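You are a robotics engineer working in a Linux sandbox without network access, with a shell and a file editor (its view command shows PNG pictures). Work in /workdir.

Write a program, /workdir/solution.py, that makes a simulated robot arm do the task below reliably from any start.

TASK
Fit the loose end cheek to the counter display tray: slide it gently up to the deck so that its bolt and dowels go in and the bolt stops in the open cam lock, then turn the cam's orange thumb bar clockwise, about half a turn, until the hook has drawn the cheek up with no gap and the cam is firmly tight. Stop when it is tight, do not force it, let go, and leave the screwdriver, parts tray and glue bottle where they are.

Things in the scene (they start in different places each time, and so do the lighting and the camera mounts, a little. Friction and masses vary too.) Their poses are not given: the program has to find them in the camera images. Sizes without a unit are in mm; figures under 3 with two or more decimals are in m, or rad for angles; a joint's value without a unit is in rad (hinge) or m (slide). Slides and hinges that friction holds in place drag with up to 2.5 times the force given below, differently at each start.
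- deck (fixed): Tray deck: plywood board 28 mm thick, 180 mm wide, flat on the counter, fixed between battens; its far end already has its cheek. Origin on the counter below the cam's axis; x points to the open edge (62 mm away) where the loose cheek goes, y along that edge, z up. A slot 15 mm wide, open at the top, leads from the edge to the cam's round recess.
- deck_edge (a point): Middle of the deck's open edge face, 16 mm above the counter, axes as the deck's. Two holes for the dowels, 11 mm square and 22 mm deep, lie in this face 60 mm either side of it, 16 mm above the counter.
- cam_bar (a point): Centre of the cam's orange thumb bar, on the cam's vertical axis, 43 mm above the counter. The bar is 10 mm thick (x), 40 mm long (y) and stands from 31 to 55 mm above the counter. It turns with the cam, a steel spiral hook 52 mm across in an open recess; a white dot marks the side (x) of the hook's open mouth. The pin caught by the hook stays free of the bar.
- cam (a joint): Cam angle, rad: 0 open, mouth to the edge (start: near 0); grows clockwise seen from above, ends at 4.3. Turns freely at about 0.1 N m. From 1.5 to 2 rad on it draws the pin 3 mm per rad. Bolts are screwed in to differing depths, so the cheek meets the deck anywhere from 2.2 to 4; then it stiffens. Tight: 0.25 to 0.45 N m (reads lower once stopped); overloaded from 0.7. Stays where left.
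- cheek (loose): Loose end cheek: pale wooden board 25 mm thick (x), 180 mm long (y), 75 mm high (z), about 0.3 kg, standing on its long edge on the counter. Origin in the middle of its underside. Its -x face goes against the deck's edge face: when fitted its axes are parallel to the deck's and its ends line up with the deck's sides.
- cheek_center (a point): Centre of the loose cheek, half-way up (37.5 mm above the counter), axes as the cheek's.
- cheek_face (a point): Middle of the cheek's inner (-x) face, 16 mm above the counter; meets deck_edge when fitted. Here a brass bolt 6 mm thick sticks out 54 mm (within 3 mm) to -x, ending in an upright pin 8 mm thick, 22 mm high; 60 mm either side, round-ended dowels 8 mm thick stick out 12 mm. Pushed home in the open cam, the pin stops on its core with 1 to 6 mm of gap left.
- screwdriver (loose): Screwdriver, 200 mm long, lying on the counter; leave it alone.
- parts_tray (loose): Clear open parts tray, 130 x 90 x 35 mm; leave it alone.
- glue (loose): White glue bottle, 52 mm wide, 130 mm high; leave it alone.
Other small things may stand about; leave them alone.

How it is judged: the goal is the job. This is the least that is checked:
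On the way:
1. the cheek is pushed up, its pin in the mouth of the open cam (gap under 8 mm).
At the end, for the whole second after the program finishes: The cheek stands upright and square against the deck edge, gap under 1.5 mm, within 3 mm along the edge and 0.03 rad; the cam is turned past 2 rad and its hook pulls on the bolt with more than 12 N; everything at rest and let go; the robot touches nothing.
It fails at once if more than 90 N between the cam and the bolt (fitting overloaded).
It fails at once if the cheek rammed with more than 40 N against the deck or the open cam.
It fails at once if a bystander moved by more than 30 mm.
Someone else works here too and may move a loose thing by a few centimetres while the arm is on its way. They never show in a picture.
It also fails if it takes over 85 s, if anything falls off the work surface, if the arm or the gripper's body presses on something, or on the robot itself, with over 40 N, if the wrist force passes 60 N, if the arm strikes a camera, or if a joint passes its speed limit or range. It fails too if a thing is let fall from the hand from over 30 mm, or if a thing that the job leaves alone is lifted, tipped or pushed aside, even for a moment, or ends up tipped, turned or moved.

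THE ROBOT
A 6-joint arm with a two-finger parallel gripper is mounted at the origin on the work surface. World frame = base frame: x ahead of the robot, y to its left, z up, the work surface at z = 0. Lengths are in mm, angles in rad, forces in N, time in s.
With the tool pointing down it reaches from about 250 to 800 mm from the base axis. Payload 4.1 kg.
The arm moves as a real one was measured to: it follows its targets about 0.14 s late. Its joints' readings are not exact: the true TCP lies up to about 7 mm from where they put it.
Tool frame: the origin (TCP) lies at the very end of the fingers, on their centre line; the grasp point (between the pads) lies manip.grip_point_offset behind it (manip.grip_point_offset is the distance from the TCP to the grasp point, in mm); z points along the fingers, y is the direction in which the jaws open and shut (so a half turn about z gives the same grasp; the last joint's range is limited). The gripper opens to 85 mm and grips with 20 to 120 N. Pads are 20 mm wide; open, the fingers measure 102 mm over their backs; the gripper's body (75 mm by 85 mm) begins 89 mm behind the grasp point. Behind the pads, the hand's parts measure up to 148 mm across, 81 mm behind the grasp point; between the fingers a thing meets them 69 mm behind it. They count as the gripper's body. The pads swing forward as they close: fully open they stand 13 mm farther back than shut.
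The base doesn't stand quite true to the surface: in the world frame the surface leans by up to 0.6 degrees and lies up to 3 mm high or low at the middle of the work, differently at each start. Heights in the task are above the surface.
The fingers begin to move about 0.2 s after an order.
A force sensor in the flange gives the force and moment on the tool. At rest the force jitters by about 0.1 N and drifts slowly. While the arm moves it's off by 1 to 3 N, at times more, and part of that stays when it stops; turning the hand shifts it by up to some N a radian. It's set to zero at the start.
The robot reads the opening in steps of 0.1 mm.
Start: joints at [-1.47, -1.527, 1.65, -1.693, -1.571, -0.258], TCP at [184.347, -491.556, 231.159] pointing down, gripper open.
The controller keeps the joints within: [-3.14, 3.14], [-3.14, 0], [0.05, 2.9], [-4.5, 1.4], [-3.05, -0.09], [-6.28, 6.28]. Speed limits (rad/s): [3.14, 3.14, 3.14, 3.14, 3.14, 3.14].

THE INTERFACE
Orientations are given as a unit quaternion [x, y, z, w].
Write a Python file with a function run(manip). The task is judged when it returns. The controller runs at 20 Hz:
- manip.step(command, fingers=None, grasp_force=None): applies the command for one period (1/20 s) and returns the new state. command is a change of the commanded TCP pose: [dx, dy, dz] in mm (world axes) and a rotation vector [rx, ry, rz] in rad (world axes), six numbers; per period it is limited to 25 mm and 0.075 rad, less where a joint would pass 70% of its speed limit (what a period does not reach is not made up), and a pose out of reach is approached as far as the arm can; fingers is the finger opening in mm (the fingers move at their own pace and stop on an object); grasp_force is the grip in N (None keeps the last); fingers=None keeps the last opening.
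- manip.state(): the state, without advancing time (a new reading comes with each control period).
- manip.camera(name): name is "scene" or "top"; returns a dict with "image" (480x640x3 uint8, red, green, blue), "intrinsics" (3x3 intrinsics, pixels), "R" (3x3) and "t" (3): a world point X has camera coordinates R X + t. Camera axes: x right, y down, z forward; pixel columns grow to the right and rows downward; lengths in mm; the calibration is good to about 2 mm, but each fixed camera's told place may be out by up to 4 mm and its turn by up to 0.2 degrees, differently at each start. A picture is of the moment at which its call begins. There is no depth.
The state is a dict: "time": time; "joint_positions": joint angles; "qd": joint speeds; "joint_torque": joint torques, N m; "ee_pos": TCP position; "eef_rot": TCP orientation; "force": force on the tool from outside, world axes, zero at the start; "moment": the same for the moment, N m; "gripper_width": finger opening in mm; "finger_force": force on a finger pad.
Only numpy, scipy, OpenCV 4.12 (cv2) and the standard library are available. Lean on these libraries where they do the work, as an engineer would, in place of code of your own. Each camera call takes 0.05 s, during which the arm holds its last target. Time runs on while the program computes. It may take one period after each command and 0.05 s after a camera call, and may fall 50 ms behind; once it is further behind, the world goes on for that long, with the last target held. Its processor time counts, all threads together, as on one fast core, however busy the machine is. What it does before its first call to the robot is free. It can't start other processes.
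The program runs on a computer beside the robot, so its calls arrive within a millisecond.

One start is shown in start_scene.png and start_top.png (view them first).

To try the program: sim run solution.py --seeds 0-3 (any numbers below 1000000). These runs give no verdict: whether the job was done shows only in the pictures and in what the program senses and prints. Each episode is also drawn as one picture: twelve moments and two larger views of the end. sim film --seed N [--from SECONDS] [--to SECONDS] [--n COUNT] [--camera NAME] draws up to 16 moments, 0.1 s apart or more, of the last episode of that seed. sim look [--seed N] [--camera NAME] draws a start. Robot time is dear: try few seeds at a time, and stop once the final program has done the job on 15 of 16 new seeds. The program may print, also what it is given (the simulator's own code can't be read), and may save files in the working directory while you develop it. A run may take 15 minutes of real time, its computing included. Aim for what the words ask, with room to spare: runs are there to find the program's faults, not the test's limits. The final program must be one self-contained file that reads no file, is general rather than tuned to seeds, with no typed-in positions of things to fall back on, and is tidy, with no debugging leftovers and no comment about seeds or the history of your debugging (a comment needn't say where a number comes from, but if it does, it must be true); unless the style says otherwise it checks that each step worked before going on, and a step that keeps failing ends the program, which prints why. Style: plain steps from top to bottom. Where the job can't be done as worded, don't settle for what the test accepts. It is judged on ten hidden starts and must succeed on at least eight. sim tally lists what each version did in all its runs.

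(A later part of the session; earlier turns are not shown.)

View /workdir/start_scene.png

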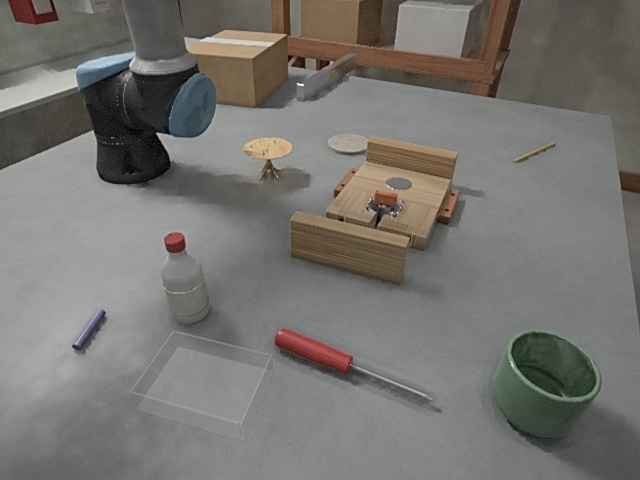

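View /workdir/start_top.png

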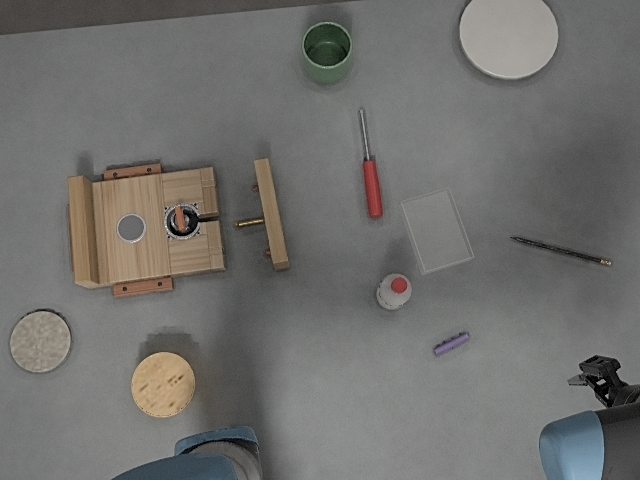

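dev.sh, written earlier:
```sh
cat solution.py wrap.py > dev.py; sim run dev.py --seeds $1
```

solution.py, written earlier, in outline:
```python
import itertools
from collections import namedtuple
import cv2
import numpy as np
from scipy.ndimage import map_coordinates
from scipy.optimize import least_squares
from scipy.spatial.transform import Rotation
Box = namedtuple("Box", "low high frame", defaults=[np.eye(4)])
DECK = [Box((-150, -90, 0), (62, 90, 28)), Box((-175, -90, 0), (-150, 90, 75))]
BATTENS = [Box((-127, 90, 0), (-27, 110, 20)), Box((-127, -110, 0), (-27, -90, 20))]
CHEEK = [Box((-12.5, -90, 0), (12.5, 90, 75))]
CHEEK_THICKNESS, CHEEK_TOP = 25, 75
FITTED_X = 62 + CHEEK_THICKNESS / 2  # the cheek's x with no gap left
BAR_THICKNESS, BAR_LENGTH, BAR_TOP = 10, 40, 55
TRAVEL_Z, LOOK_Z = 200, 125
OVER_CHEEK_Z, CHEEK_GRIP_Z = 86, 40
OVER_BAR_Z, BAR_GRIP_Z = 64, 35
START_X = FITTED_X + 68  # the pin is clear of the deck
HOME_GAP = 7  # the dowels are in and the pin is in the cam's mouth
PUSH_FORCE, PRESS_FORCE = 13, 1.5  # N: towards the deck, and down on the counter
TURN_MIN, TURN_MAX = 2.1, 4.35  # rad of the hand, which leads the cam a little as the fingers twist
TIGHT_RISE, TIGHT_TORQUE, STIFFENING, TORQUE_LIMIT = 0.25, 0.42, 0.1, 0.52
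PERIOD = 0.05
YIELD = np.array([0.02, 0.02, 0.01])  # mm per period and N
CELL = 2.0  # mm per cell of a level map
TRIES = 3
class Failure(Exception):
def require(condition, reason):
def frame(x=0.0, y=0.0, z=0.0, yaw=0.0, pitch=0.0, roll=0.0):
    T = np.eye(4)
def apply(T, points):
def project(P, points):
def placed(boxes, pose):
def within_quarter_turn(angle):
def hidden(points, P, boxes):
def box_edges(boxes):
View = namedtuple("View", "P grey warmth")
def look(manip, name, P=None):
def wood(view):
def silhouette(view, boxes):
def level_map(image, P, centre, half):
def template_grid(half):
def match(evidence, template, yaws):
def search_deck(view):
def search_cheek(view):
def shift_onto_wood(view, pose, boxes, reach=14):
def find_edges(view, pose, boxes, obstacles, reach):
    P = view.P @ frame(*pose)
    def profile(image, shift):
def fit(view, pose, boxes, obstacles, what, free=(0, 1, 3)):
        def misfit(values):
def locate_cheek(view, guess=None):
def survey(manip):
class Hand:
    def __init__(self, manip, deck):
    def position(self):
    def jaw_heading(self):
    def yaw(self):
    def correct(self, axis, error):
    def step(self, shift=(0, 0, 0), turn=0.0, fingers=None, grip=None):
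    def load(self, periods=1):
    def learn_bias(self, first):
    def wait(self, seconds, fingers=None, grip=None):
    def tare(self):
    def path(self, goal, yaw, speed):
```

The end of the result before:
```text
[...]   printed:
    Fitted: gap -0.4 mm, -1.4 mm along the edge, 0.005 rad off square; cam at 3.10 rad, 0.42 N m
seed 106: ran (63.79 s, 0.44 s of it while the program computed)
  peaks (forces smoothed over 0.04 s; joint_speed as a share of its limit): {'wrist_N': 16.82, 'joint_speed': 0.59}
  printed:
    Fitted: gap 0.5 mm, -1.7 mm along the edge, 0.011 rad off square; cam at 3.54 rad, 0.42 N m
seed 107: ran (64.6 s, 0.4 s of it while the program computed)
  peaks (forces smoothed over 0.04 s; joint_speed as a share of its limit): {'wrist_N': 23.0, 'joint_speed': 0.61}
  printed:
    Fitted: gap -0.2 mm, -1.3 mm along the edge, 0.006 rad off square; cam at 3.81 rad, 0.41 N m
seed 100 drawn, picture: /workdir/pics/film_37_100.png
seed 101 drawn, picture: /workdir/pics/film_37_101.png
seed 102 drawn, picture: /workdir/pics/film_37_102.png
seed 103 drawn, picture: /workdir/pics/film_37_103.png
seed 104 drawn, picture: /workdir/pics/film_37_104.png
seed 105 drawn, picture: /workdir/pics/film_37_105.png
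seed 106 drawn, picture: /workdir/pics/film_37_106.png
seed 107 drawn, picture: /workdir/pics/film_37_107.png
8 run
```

```bash
cd /workdir; sh dev.sh 101; f=$(ls -t logs/*|head -1); cat > ov2.py <<'E'
import pickle,sys
from solution import *
np.set_printoptions(precision=3,suppress=True)
LOG,PICS=pickle.load(open(sys.argv[1],'rb'))
out=[]
for P,g,w,guess in (PICS[0],PICS[-1]):
    v=View(P,g.astype(np.float32),w.astype(np.float32)); c=locate_cheek(v,guess); print(guess,c)
    s=7; im=cv2.cvtColor(cv2.resize(np.clip(v.grey*1.3,0,255).astype(np.uint8),None,fx=s,fy=s,interpolation=cv2.INTER_CUBIC),cv2.COLOR_GRAY2BGR)
    for pose,B,O in ((c,CHEEK,DECK),(np.zeros(6),DECK,BATTENS)):
      p,n,px,real=find_edges(v,pose,B,O,2.5); q=project(P@frame(*pose),p)
      for a,b,r in zip(q,px,real):
        cv2.circle(im,tuple(np.round((a+.5)*s-.5).astype(int)),1,(0,255,0),-1)
        if r and np.linalg.norm(a-b)>.6: cv2.circle(im,tuple(np.round((b+.5)*s-.5).astype(int)),2,(0,0,255),-1)
    m=(project(P,(-5,0,30))*s).astype(int); out.append(im[m[1]-520:m[1]+520,m[0]-880:m[0]+950])
cv2.imwrite('z.png',np.vstack(out))
E
python3 ov2.py $f
```

View /workdir/z.png

```text
seed 101: ran (62.45 s, 0.35 s of it while the program computed)
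  peaks (forces smoothed over 0.04 s; joint_speed as a share of its limit): {'wrist_N': 23.92, 'joint_speed': 0.59}
  printed:
      t 0.0 cheek [151.014  23.382  -0.058] hand  
      correct 2 -6.3
      correct 1 -4.7
      correct 0 -3.5
      t 28.3 cheek [150.886  23.398  -0.05 ] hand [151.   23.4 125. ] -0.058
      t 29.0 cheek [150.632  23.399  -0.05 ] hand [150.9  23.3  81.9] -0.051
      t 34.9 cheek [150.167  23.467  -0.05 ] hand [150.7  23.5  40.4] -0.051
      t 36.4 cheek [142.133   0.169   0.003] hand [142.6   0.3  40.2] -0.0
      t 46.8 cheek [75.45  -0.22   0.001] hand [74.1 -0.4 78.5] 0.0
      t 61.0 cheek [73.531 -2.67   0.001] hand [ 537.6 -422.   231.1] -2.522
    Fitted: gap -1.0 mm, -2.7 mm along the edge, 0.001 rad off square; cam at 2.51 rad, 0.42 N m
    logs/3322488197.pkl
       push_home 188 min [ 0.61 -2.54 -0.05 -0.06] max [12.91  2.06  2.58  0.01]
       push_home/line_up 28 min [-0.    0.04 -0.87 -0.1 ] max [0.82 2.26 0.93 0.  ]
       grasp_cheek/pinch 35 min [-0.38 -2.2  -0.19 -0.1 ] max [0.36 0.21 4.74 0.01]
       feel_bar_centre/pinch 127 min [-13.14 -17.79  -3.86  -0.01] max [ 1.34  2.8  12.05  0.17]
       tighten_cam 86 min [-1.38 -0.63 -0.5   0.13] max [2.21 1.19 1.78 0.44]
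       push y drift -0.74 z -0.23
       drag 0.142
seed 101 drawn, picture: /workdir/pics/film_38_101.png
1 run
None [151.013  23.37    0.     -0.058   0.      0.   ]
(74.5, 0, 0, 0, 0, 0) [73.532 -2.667  0.     0.001  0.     0.   ]
```

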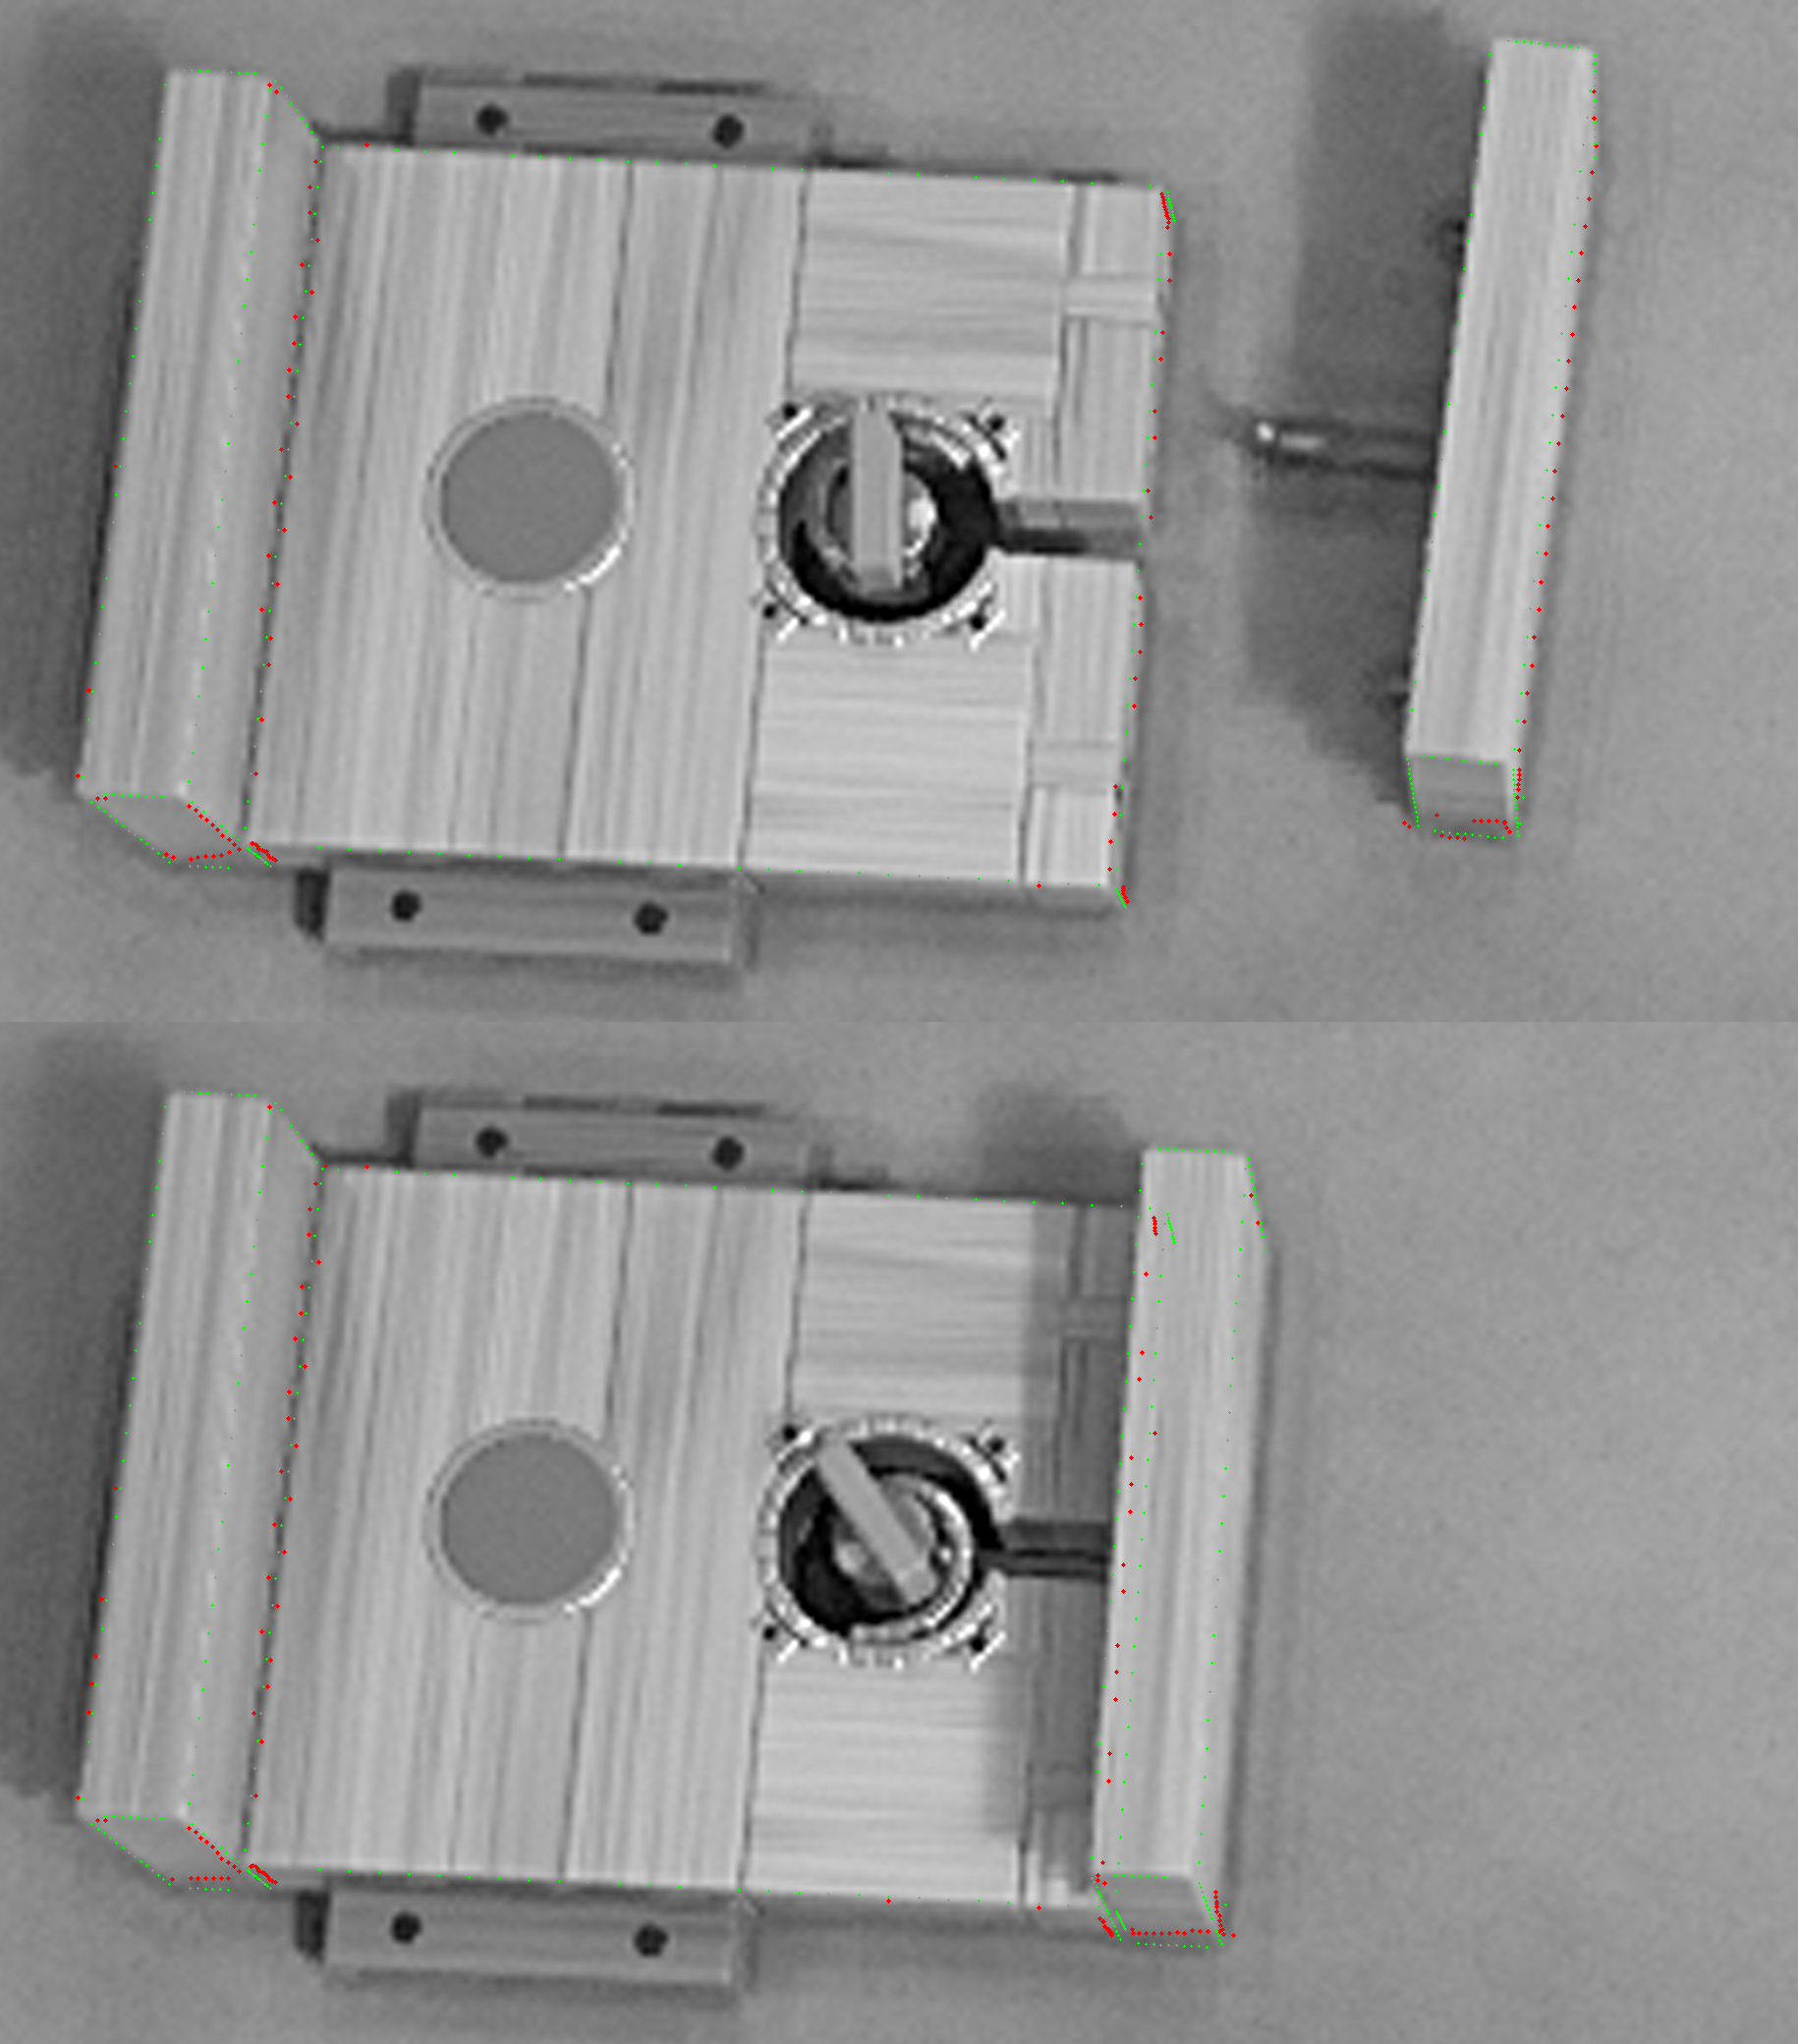

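```bash
cd /workdir; sim run solution.py --seeds 108-115; sim tally
```

```text
seed 108: ran (62.64 s, 0.39 s of it while the program computed)
  peaks (forces smoothed over 0.04 s; joint_speed as a share of its limit): {'wrist_N': 20.41, 'joint_speed': 0.59}
  printed:
    Fitted: gap -0.1 mm, -2.0 mm along the edge, 0.005 rad off square; cam at 3.36 rad, 0.37 N m
seed 109: ran (63.11 s, 0.41 s of it while the program computed)
  peaks (forces smoothed over 0.04 s; joint_speed as a share of its limit): {'wrist_N': 22.99, 'joint_speed': 0.6}
  printed:
    Fitted: gap -0.3 mm, -2.0 mm along the edge, 0.002 rad off square; cam at 3.20 rad, 0.36 N m
seed 110: ran (64.72 s, 0.37 s of it while the program computed)
  peaks (forces smoothed over 0.04 s; joint_speed as a share of its limit): {'wrist_N': 18.57, 'joint_speed': 0.6}
  printed:
    Fitted: gap -0.7 mm, -2.7 mm along the edge, 0.003 rad off square; cam at 3.90 rad, 0.38 N m
seed 111: ran (63.85 s, 0.4 s of it while the program computed)
  peaks (forces smoothed over 0.04 s; joint_speed as a share of its limit): {'wrist_N': 19.5, 'joint_speed': 0.6}
  printed:
    Fitted: gap -0.2 mm, -1.5 mm along the edge, 0.006 rad off square; cam at 3.67 rad, 0.38 N m
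seed 112: ran (63.43 s, 0.38 s of it while the program computed)
  peaks (forces smoothed over 0.04 s; joint_speed as a share of its limit): {'wrist_N': 24.77, 'joint_speed': 0.6}
  printed:
    Fitted: gap -0.5 mm, -2.4 mm along the edge, -0.003 rad off square; cam at 3.58 rad, 0.43 N m
seed 113: ran (64.12 s, 0.37 s of it while the program computed)
  peaks (forces smoothed over 0.04 s; joint_speed as a share of its limit): {'wrist_N': 19.28, 'joint_speed': 0.6}
  printed:
    Fitted: gap 0.1 mm, -1.8 mm along the edge, 0.008 rad off square; cam at 3.98 rad, 0.42 N m
seed 114: ran (61.8 s, 0.35 s of it while the program computed)
  peaks (forces smoothed over 0.04 s; joint_speed as a share of its limit): {'wrist_N': 15.88, 'joint_speed': 0.59}
  printed:
    Fitted: gap -0.4 mm, -1.4 mm along the edge, 0.012 rad off square; cam at 2.66 rad, 0.44 N m
seed 115: ran (64.13 s, 0.38 s of it while the program computed)
  peaks (forces smoothed over 0.04 s; joint_speed as a share of its limit): {'wrist_N': 19.21, 'joint_speed': 0.61}
  printed:
    Fitted: gap 0.2 mm, -1.3 mm along the edge, 0.006 rad off square; cam at 3.74 rad, 0.38 N m
seed 108 drawn, picture: /workdir/pics/film_46_108.png
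seed 109 drawn, picture: /workdir/pics/film_46_109.png
seed 110 drawn, picture: /workdir/pics/film_46_110.png
seed 111 drawn, picture: /workdir/pics/film_46_111.png
seed 112 drawn, picture: /workdir/pics/film_46_112.png
seed 113 drawn, picture: /workdir/pics/film_46_113.png
seed 114 drawn, picture: /workdir/pics/film_46_114.png
seed 115 drawn, picture: /workdir/pics/film_46_115.png
8 run
version 1, cap.py: 2 runs, on seeds 0-1; peak wrist force 0 N, highest fall 0 mm, largest shift of a thing to be left alone 0 mm
version 2, cap.py: 10 runs, on seeds 2-11; peak wrist force 0 N, highest fall 0 mm, largest shift of a thing to be left alone 0 mm
version 3, exp.py: 1 runs, on seeds 0; peak wrist force 22 N, highest fall 0 mm, largest shift of a thing to be left alone 0 mm
version 4, dev.py: 1 runs, on seeds 0; peak wrist force 18 N, highest fall 0 mm, largest shift of a thing to be left alone 0 mm
version 5, dev.py: 1 runs, on seeds 0; peak wrist force 18 N, highest fall 0 mm, largest shift of a thing to be left alone 0 mm
version 6, dev.py: 3 runs, on seeds 1-3; peak wrist force 24 N, highest fall 0 mm, largest shift of a thing to be left alone 0 mm
version 7, dev.py: 8 runs, on seeds 4-11; peak wrist force 25 N, highest fall 0 mm, largest shift of a thing to be left alone 0 mm
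version 8, fa.py: 1 runs, on seeds 12; peak wrist force 24 N, highest fall 0 mm, largest shift of a thing to be left alone 0 mm
version 9, fb.py: 1 runs, on seeds 13; peak wrist force 24 N, highest fall 0 mm, largest shift of a thing to be left alone 0 mm
version 10, fc.py: 1 runs, on seeds 14; peak wrist force 12 N, highest fall 0 mm, largest shift of a thing to be left alone 0 mm
version 11, solution.py as it stands: 16 runs, on seeds 100-115; peak wrist force 25 N, highest fall 0 mm, largest shift of a thing to be left alone 0 mm
version 12, dev.py: 1 runs, on seeds 101; peak wrist force 24 N, highest fall 0 mm, largest shift of a thing to be left alone 0 mm
```

View /workdir/pics/film_46_110.png

```bash
cd /workdir; sed -n '1,50p;/^# ---.* moving/,/^def retry/p' solution.py; grep -n -i -E "seed|pickle|open\(.*'|debug" solution.py; wc -l solution.py; mkdir -p dev; mv cap.py mont.py zoom.py rect.py geo.py vis.py tv.py cal.py exp*.py plot.py wrap.py probe.py dev.py dev.sh ov*.py off.py f[abc].py m_*.png z.png data logs dev/; rm -rf __pycache__; ls
```

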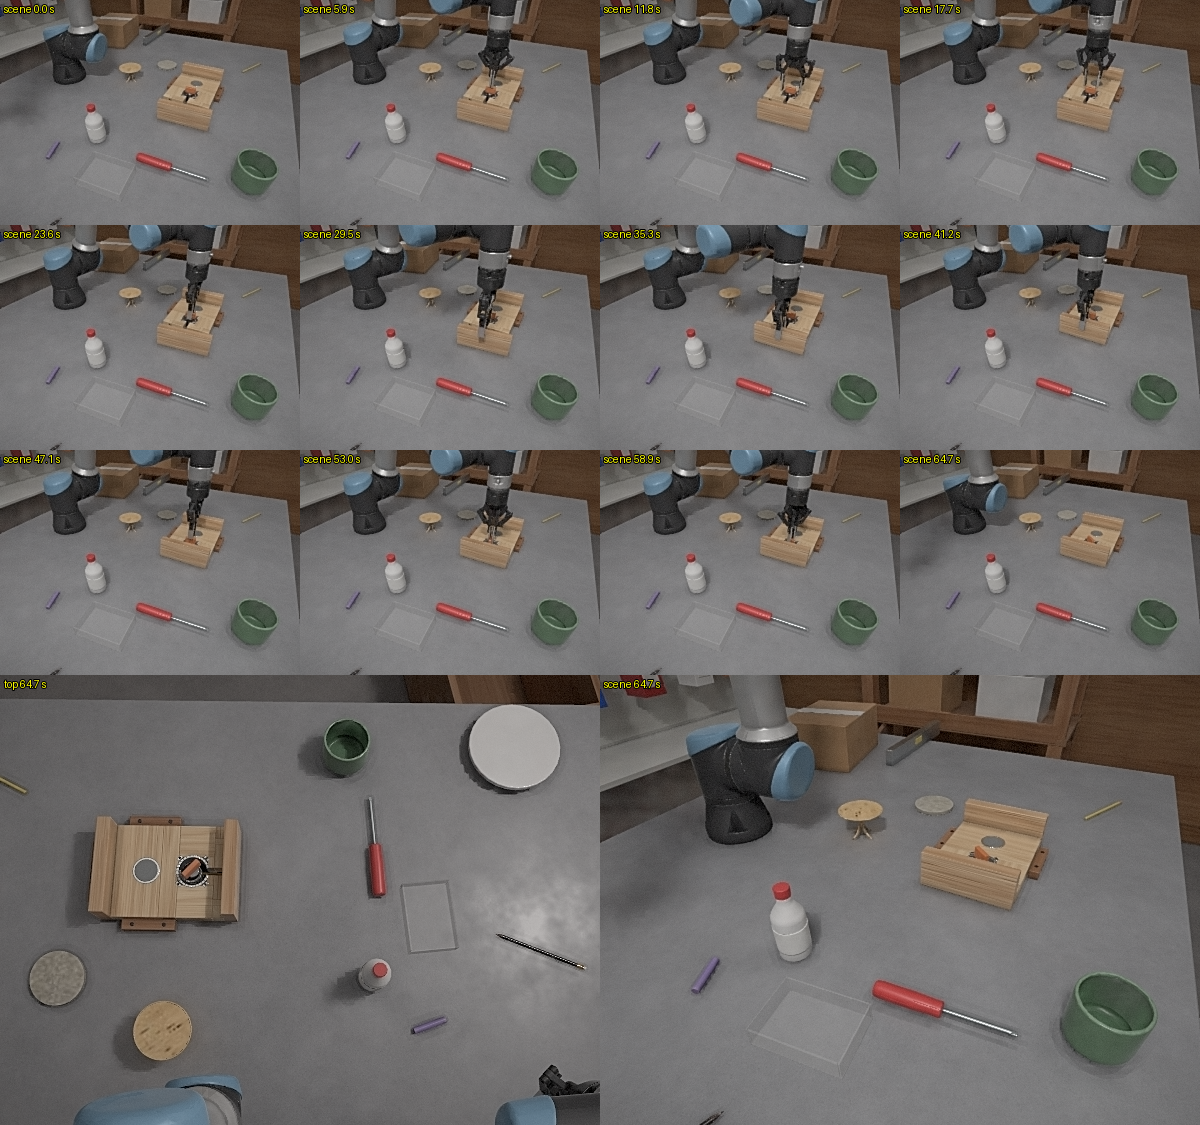

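```text
"""Fit the loose end cheek to the display tray and lock it with the cam.

The cameras find the deck and the cheek. The hand then feels for the cam's thumb bar, which
ties the arm's coordinates to the deck's, slides the cheek home under force control and turns
the cam until the torque shows that it is tight.

Positions are in the deck's frame, in mm. A pose is (x, y, z, yaw, pitch, roll).
"""
import itertools
from collections import namedtuple

import cv2
import numpy as np
from scipy.ndimage import map_coordinates
from scipy.optimize import least_squares
from scipy.spatial.transform import Rotation

# The parts. The deck's length, its far cheek and its battens were measured in the pictures.
Box = namedtuple("Box", "low high frame", defaults=[np.eye(4)])
DECK = [Box((-150, -90, 0), (62, 90, 28)), Box((-175, -90, 0), (-150, 90, 75))]
BATTENS = [Box((-127, 90, 0), (-27, 110, 20)), Box((-127, -110, 0), (-27, -90, 20))]
CHEEK = [Box((-12.5, -90, 0), (12.5, 90, 75))]
CHEEK_THICKNESS, CHEEK_TOP = 25, 75
FITTED_X = 62 + CHEEK_THICKNESS / 2  # the cheek's x with no gap left
BAR_THICKNESS, BAR_LENGTH, BAR_TOP = 10, 40, 55

# Heights of the shut fingertips above the counter.
TRAVEL_Z, LOOK_Z = 200, 125
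OVER_CHEEK_Z, CHEEK_GRIP_Z = 86, 40
OVER_BAR_Z, BAR_GRIP_Z = 64, 35

START_X = FITTED_X + 68  # the pin is clear of the deck
HOME_GAP = 7  # the dowels are in and the pin is in the cam's mouth
PUSH_FORCE, PRESS_FORCE = 13, 1.5  # N: towards the deck, and down on the counter
TURN_MIN, TURN_MAX = 2.1, 4.35  # rad of the hand, which leads the cam a little as the fingers twist
# Torques in N m. The cam is tight TIGHT_RISE above its free drag, or at TIGHT_TORQUE if that is
# less, provided that it has just stiffened by STIFFENING. It is never turned past TORQUE_LIMIT.
TIGHT_RISE, TIGHT_TORQUE, STIFFENING, TORQUE_LIMIT = 0.25, 0.42, 0.1, 0.52

PERIOD = 0.05
YIELD = np.array([0.02, 0.02, 0.01])  # mm per period and N
CELL = 2.0  # mm per cell of a level map
TRIES = 3


class Failure(Exception):
    """A step did not work."""


def require(condition, reason):
# ---------------------------------------------------------------- moving

class Hand:
    """The gripper, pointing down, in the deck's frame. At yaw 0 the jaws shut along x."""

    def __init__(self, manip, deck):
        self.manip, self.deck = manip, deck
        self.state = manip.state()
        self.target = self.position()
        # Of two equal grasps, take the one that leaves the last joint room to turn the cam.
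        x, y, _ = self.state["ee_pos"]
        swing = np.arctan2(deck[1, 3], deck[0, 3]) - np.arctan2(y, x)
        self.target_yaw = within_quarter_turn(self.jaw_heading() + swing) - swing
        self.bias = np.zeros((3, 4))
        self.zero = np.zeros(4)
        self.readings = []

    def position(self):
        return apply(np.linalg.inv(self.deck), self.state["ee_pos"])

    def jaw_heading(self):
        x, y, _ = Rotation.from_quat(self.state["eef_rot"]).apply((0, 1, 0)) @ self.deck[:3, :3]
        return np.arctan2(y, x)

    def yaw(self):
        return self.target_yaw + within_quarter_turn(self.jaw_heading() - self.target_yaw)

    def correct(self, axis, error):
        """Move the frame's origin to where this coordinate used to read `error`."""
        self.deck[:3, 3] += error * self.deck[:3, axis]
        self.target[axis] -= error

    def step(self, shift=(0, 0, 0), turn=0.0, fingers=None, grip=None):
        self.state = self.manip.step([*self.deck[:3, :3] @ shift, 0, 0, turn], fingers, grip)
        self.target = self.target + shift
        self.target_yaw += turn
        force = self.state["force"] @ self.deck[:3, :3]
        self.readings.append([1, np.cos(self.yaw()), np.sin(self.yaw()), *force, self.state["moment"][2]])

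    def load(self, periods=1):
        """Force (x, y, z) and moment about z on the hand, averaged over the last periods."""
        reading = np.mean(self.readings[-periods:], axis=0)
        return reading[3:] - reading[:3] @ self.bias - self.zero

    def learn_bias(self, first):
        """Fit the sensor's own reading as a sinusoid of yaw, from a turn in free air."""
        readings = np.array(self.readings[first:])
        self.bias = np.linalg.lstsq(readings[:, :3], readings[:, 3:], rcond=None)[0]

    def wait(self, seconds, fingers=None, grip=None):
        for _ in range(round(seconds / PERIOD)):
            self.step(fingers=fingers, grip=grip)

    def tare(self):
        self.wait(0.35)
        self.zero = self.zero + self.load(3)

    def path(self, goal, yaw, speed):
        """The steps of a straight move that starts and ends smoothly."""
        shift, turn = np.subtract(goal, self.target), yaw - self.target_yaw
        cruise = max(np.linalg.norm(shift) / speed, abs(turn) / 1.3, 0.1)
        weights = np.convolve(np.ones(int(cruise / PERIOD) + 1), np.ones(7))
        return [(shift * share, turn * share) for share in weights / weights.sum()]

    def move(self, x=None, y=None, z=None, yaw=None, speed=200, fingers=None, limit=None):
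        """Go there, keeping what is not given. A force over `limit` is a failure."""
        goal = [old if new is None else new for old, new in zip(self.target, (x, y, z))]
        for shift, turn in self.path(goal, self.target_yaw if yaw is None else yaw, speed):
            self.step(shift, turn, fingers)
            if limit and np.linalg.norm(self.load()[:3]) > limit:
                self.step(self.position() - self.target - 2 * shift)
                raise Failure("the hand ran into something")

    def straddle(self, top, z):
        """Lower the open fingers to z, feeling the way while their tips pass a thing's top."""
        level = top - 13 * (self.state["gripper_width"] / 85) ** 2  # open fingers stand back
        self.move(z=level + 4, speed=100)
        self.tare()
        self.move(z=level - 4, speed=10, limit=6)
        self.move(z=z, speed=60, limit=12)

    def give(self, wanted=(0, 0, 0), slack=0.5):
        """The step that yields to any force more than `slack` away from the wanted one."""
        excess = self.load()[:3] - wanted
        return YIELD * (excess - np.clip(excess, -slack, slack))

    def pinch(self, width, grip, axes, what):
        """Shut the fingers slowly on a thing of this width, yielding along `axes` to centre on it."""
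        self.tare()
        opening, calm = self.state["gripper_width"], 0
        for _ in range(120):
            opening = max(opening - 0.7, 0)
            self.step(self.give() * axes, fingers=opening, grip=grip)
            holding = self.state["finger_force"] > 0.7 * grip
            calm = calm + 1 if holding and np.abs(self.load()[:3] * axes).max() < 2 else 0
            if calm == 3:
                break
        found = self.state["gripper_width"]  # reads low under load, as the fingers flex
        require(holding and width - 6.5 < found < width + 2.5,
                f"the fingers shut to {found:.1f} mm, not on the {what}")

    def open(self, opening):
        for _ in range(30):
            self.step(fingers=opening)
            if self.state["gripper_width"] > opening - 3:
                return
        raise Failure("the fingers did not open")


# ---------------------------------------------------------------- the steps

def retry(step, *args):
539 solution.py
dev
pics
solution.py
start_scene.png
start_top.png
```

```bash
cd /workdir; PYTHONDONTWRITEBYTECODE=1 python3 - <<'E'
import pickle,glob
from solution import *
class M:
    def __init__(s,d): s.d=d
    def camera(s,n): return s.d[n][0]
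R=[]
for f in sorted(glob.glob('dev/data/*.pkl')):
    m=M(pickle.load(open(f,'rb'))); _,_,tP,sP=survey(m); V=[look(m,'top',tP),look(m,'scene',sP)]
    sc={}
    for h in range(14,27,2):
        for w in (108,110,112):
            B=[Box((-127,90,0),(-27,w,h)),Box((-127,-w,0),(-27,-90,h))]; e=[]
            for v in V:
                p,n,px,real=find_edges(v,np.zeros(6),B,DECK,2.5)
                e+=list((np.abs(((project(v.P,p)-px)*n).sum(1))<.8)&real)
            sc[h,w]=np.mean(e)
    R.append(max(sc,key=sc.get))
print(R)
E
```

```text
[(18, 112), (26, 112), (26, 112), (18, 112), (26, 110), (26, 110), (20, 112), (20, 110), (18, 112), (18, 112), (26, 112), (20, 112)]
```

```bash
cd /workdir; cp solution.py dev/tested.py; sed -i "s/its battens were measured in the pictures/its battens were estimated from the pictures/" solution.py; diff dev/tested.py solution.py; python3 -c "
import ast;print(ast.dump(ast.parse(open('solution.py').read()))==ast.dump(ast.parse(open('dev/tested.py').read())))"
```

```text
18c18
< # The parts. The deck's length, its far cheek and its battens were measured in the pictures.
---
> # The parts. The deck's length, its far cheek and its battens were estimated from the pictures.
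True
```

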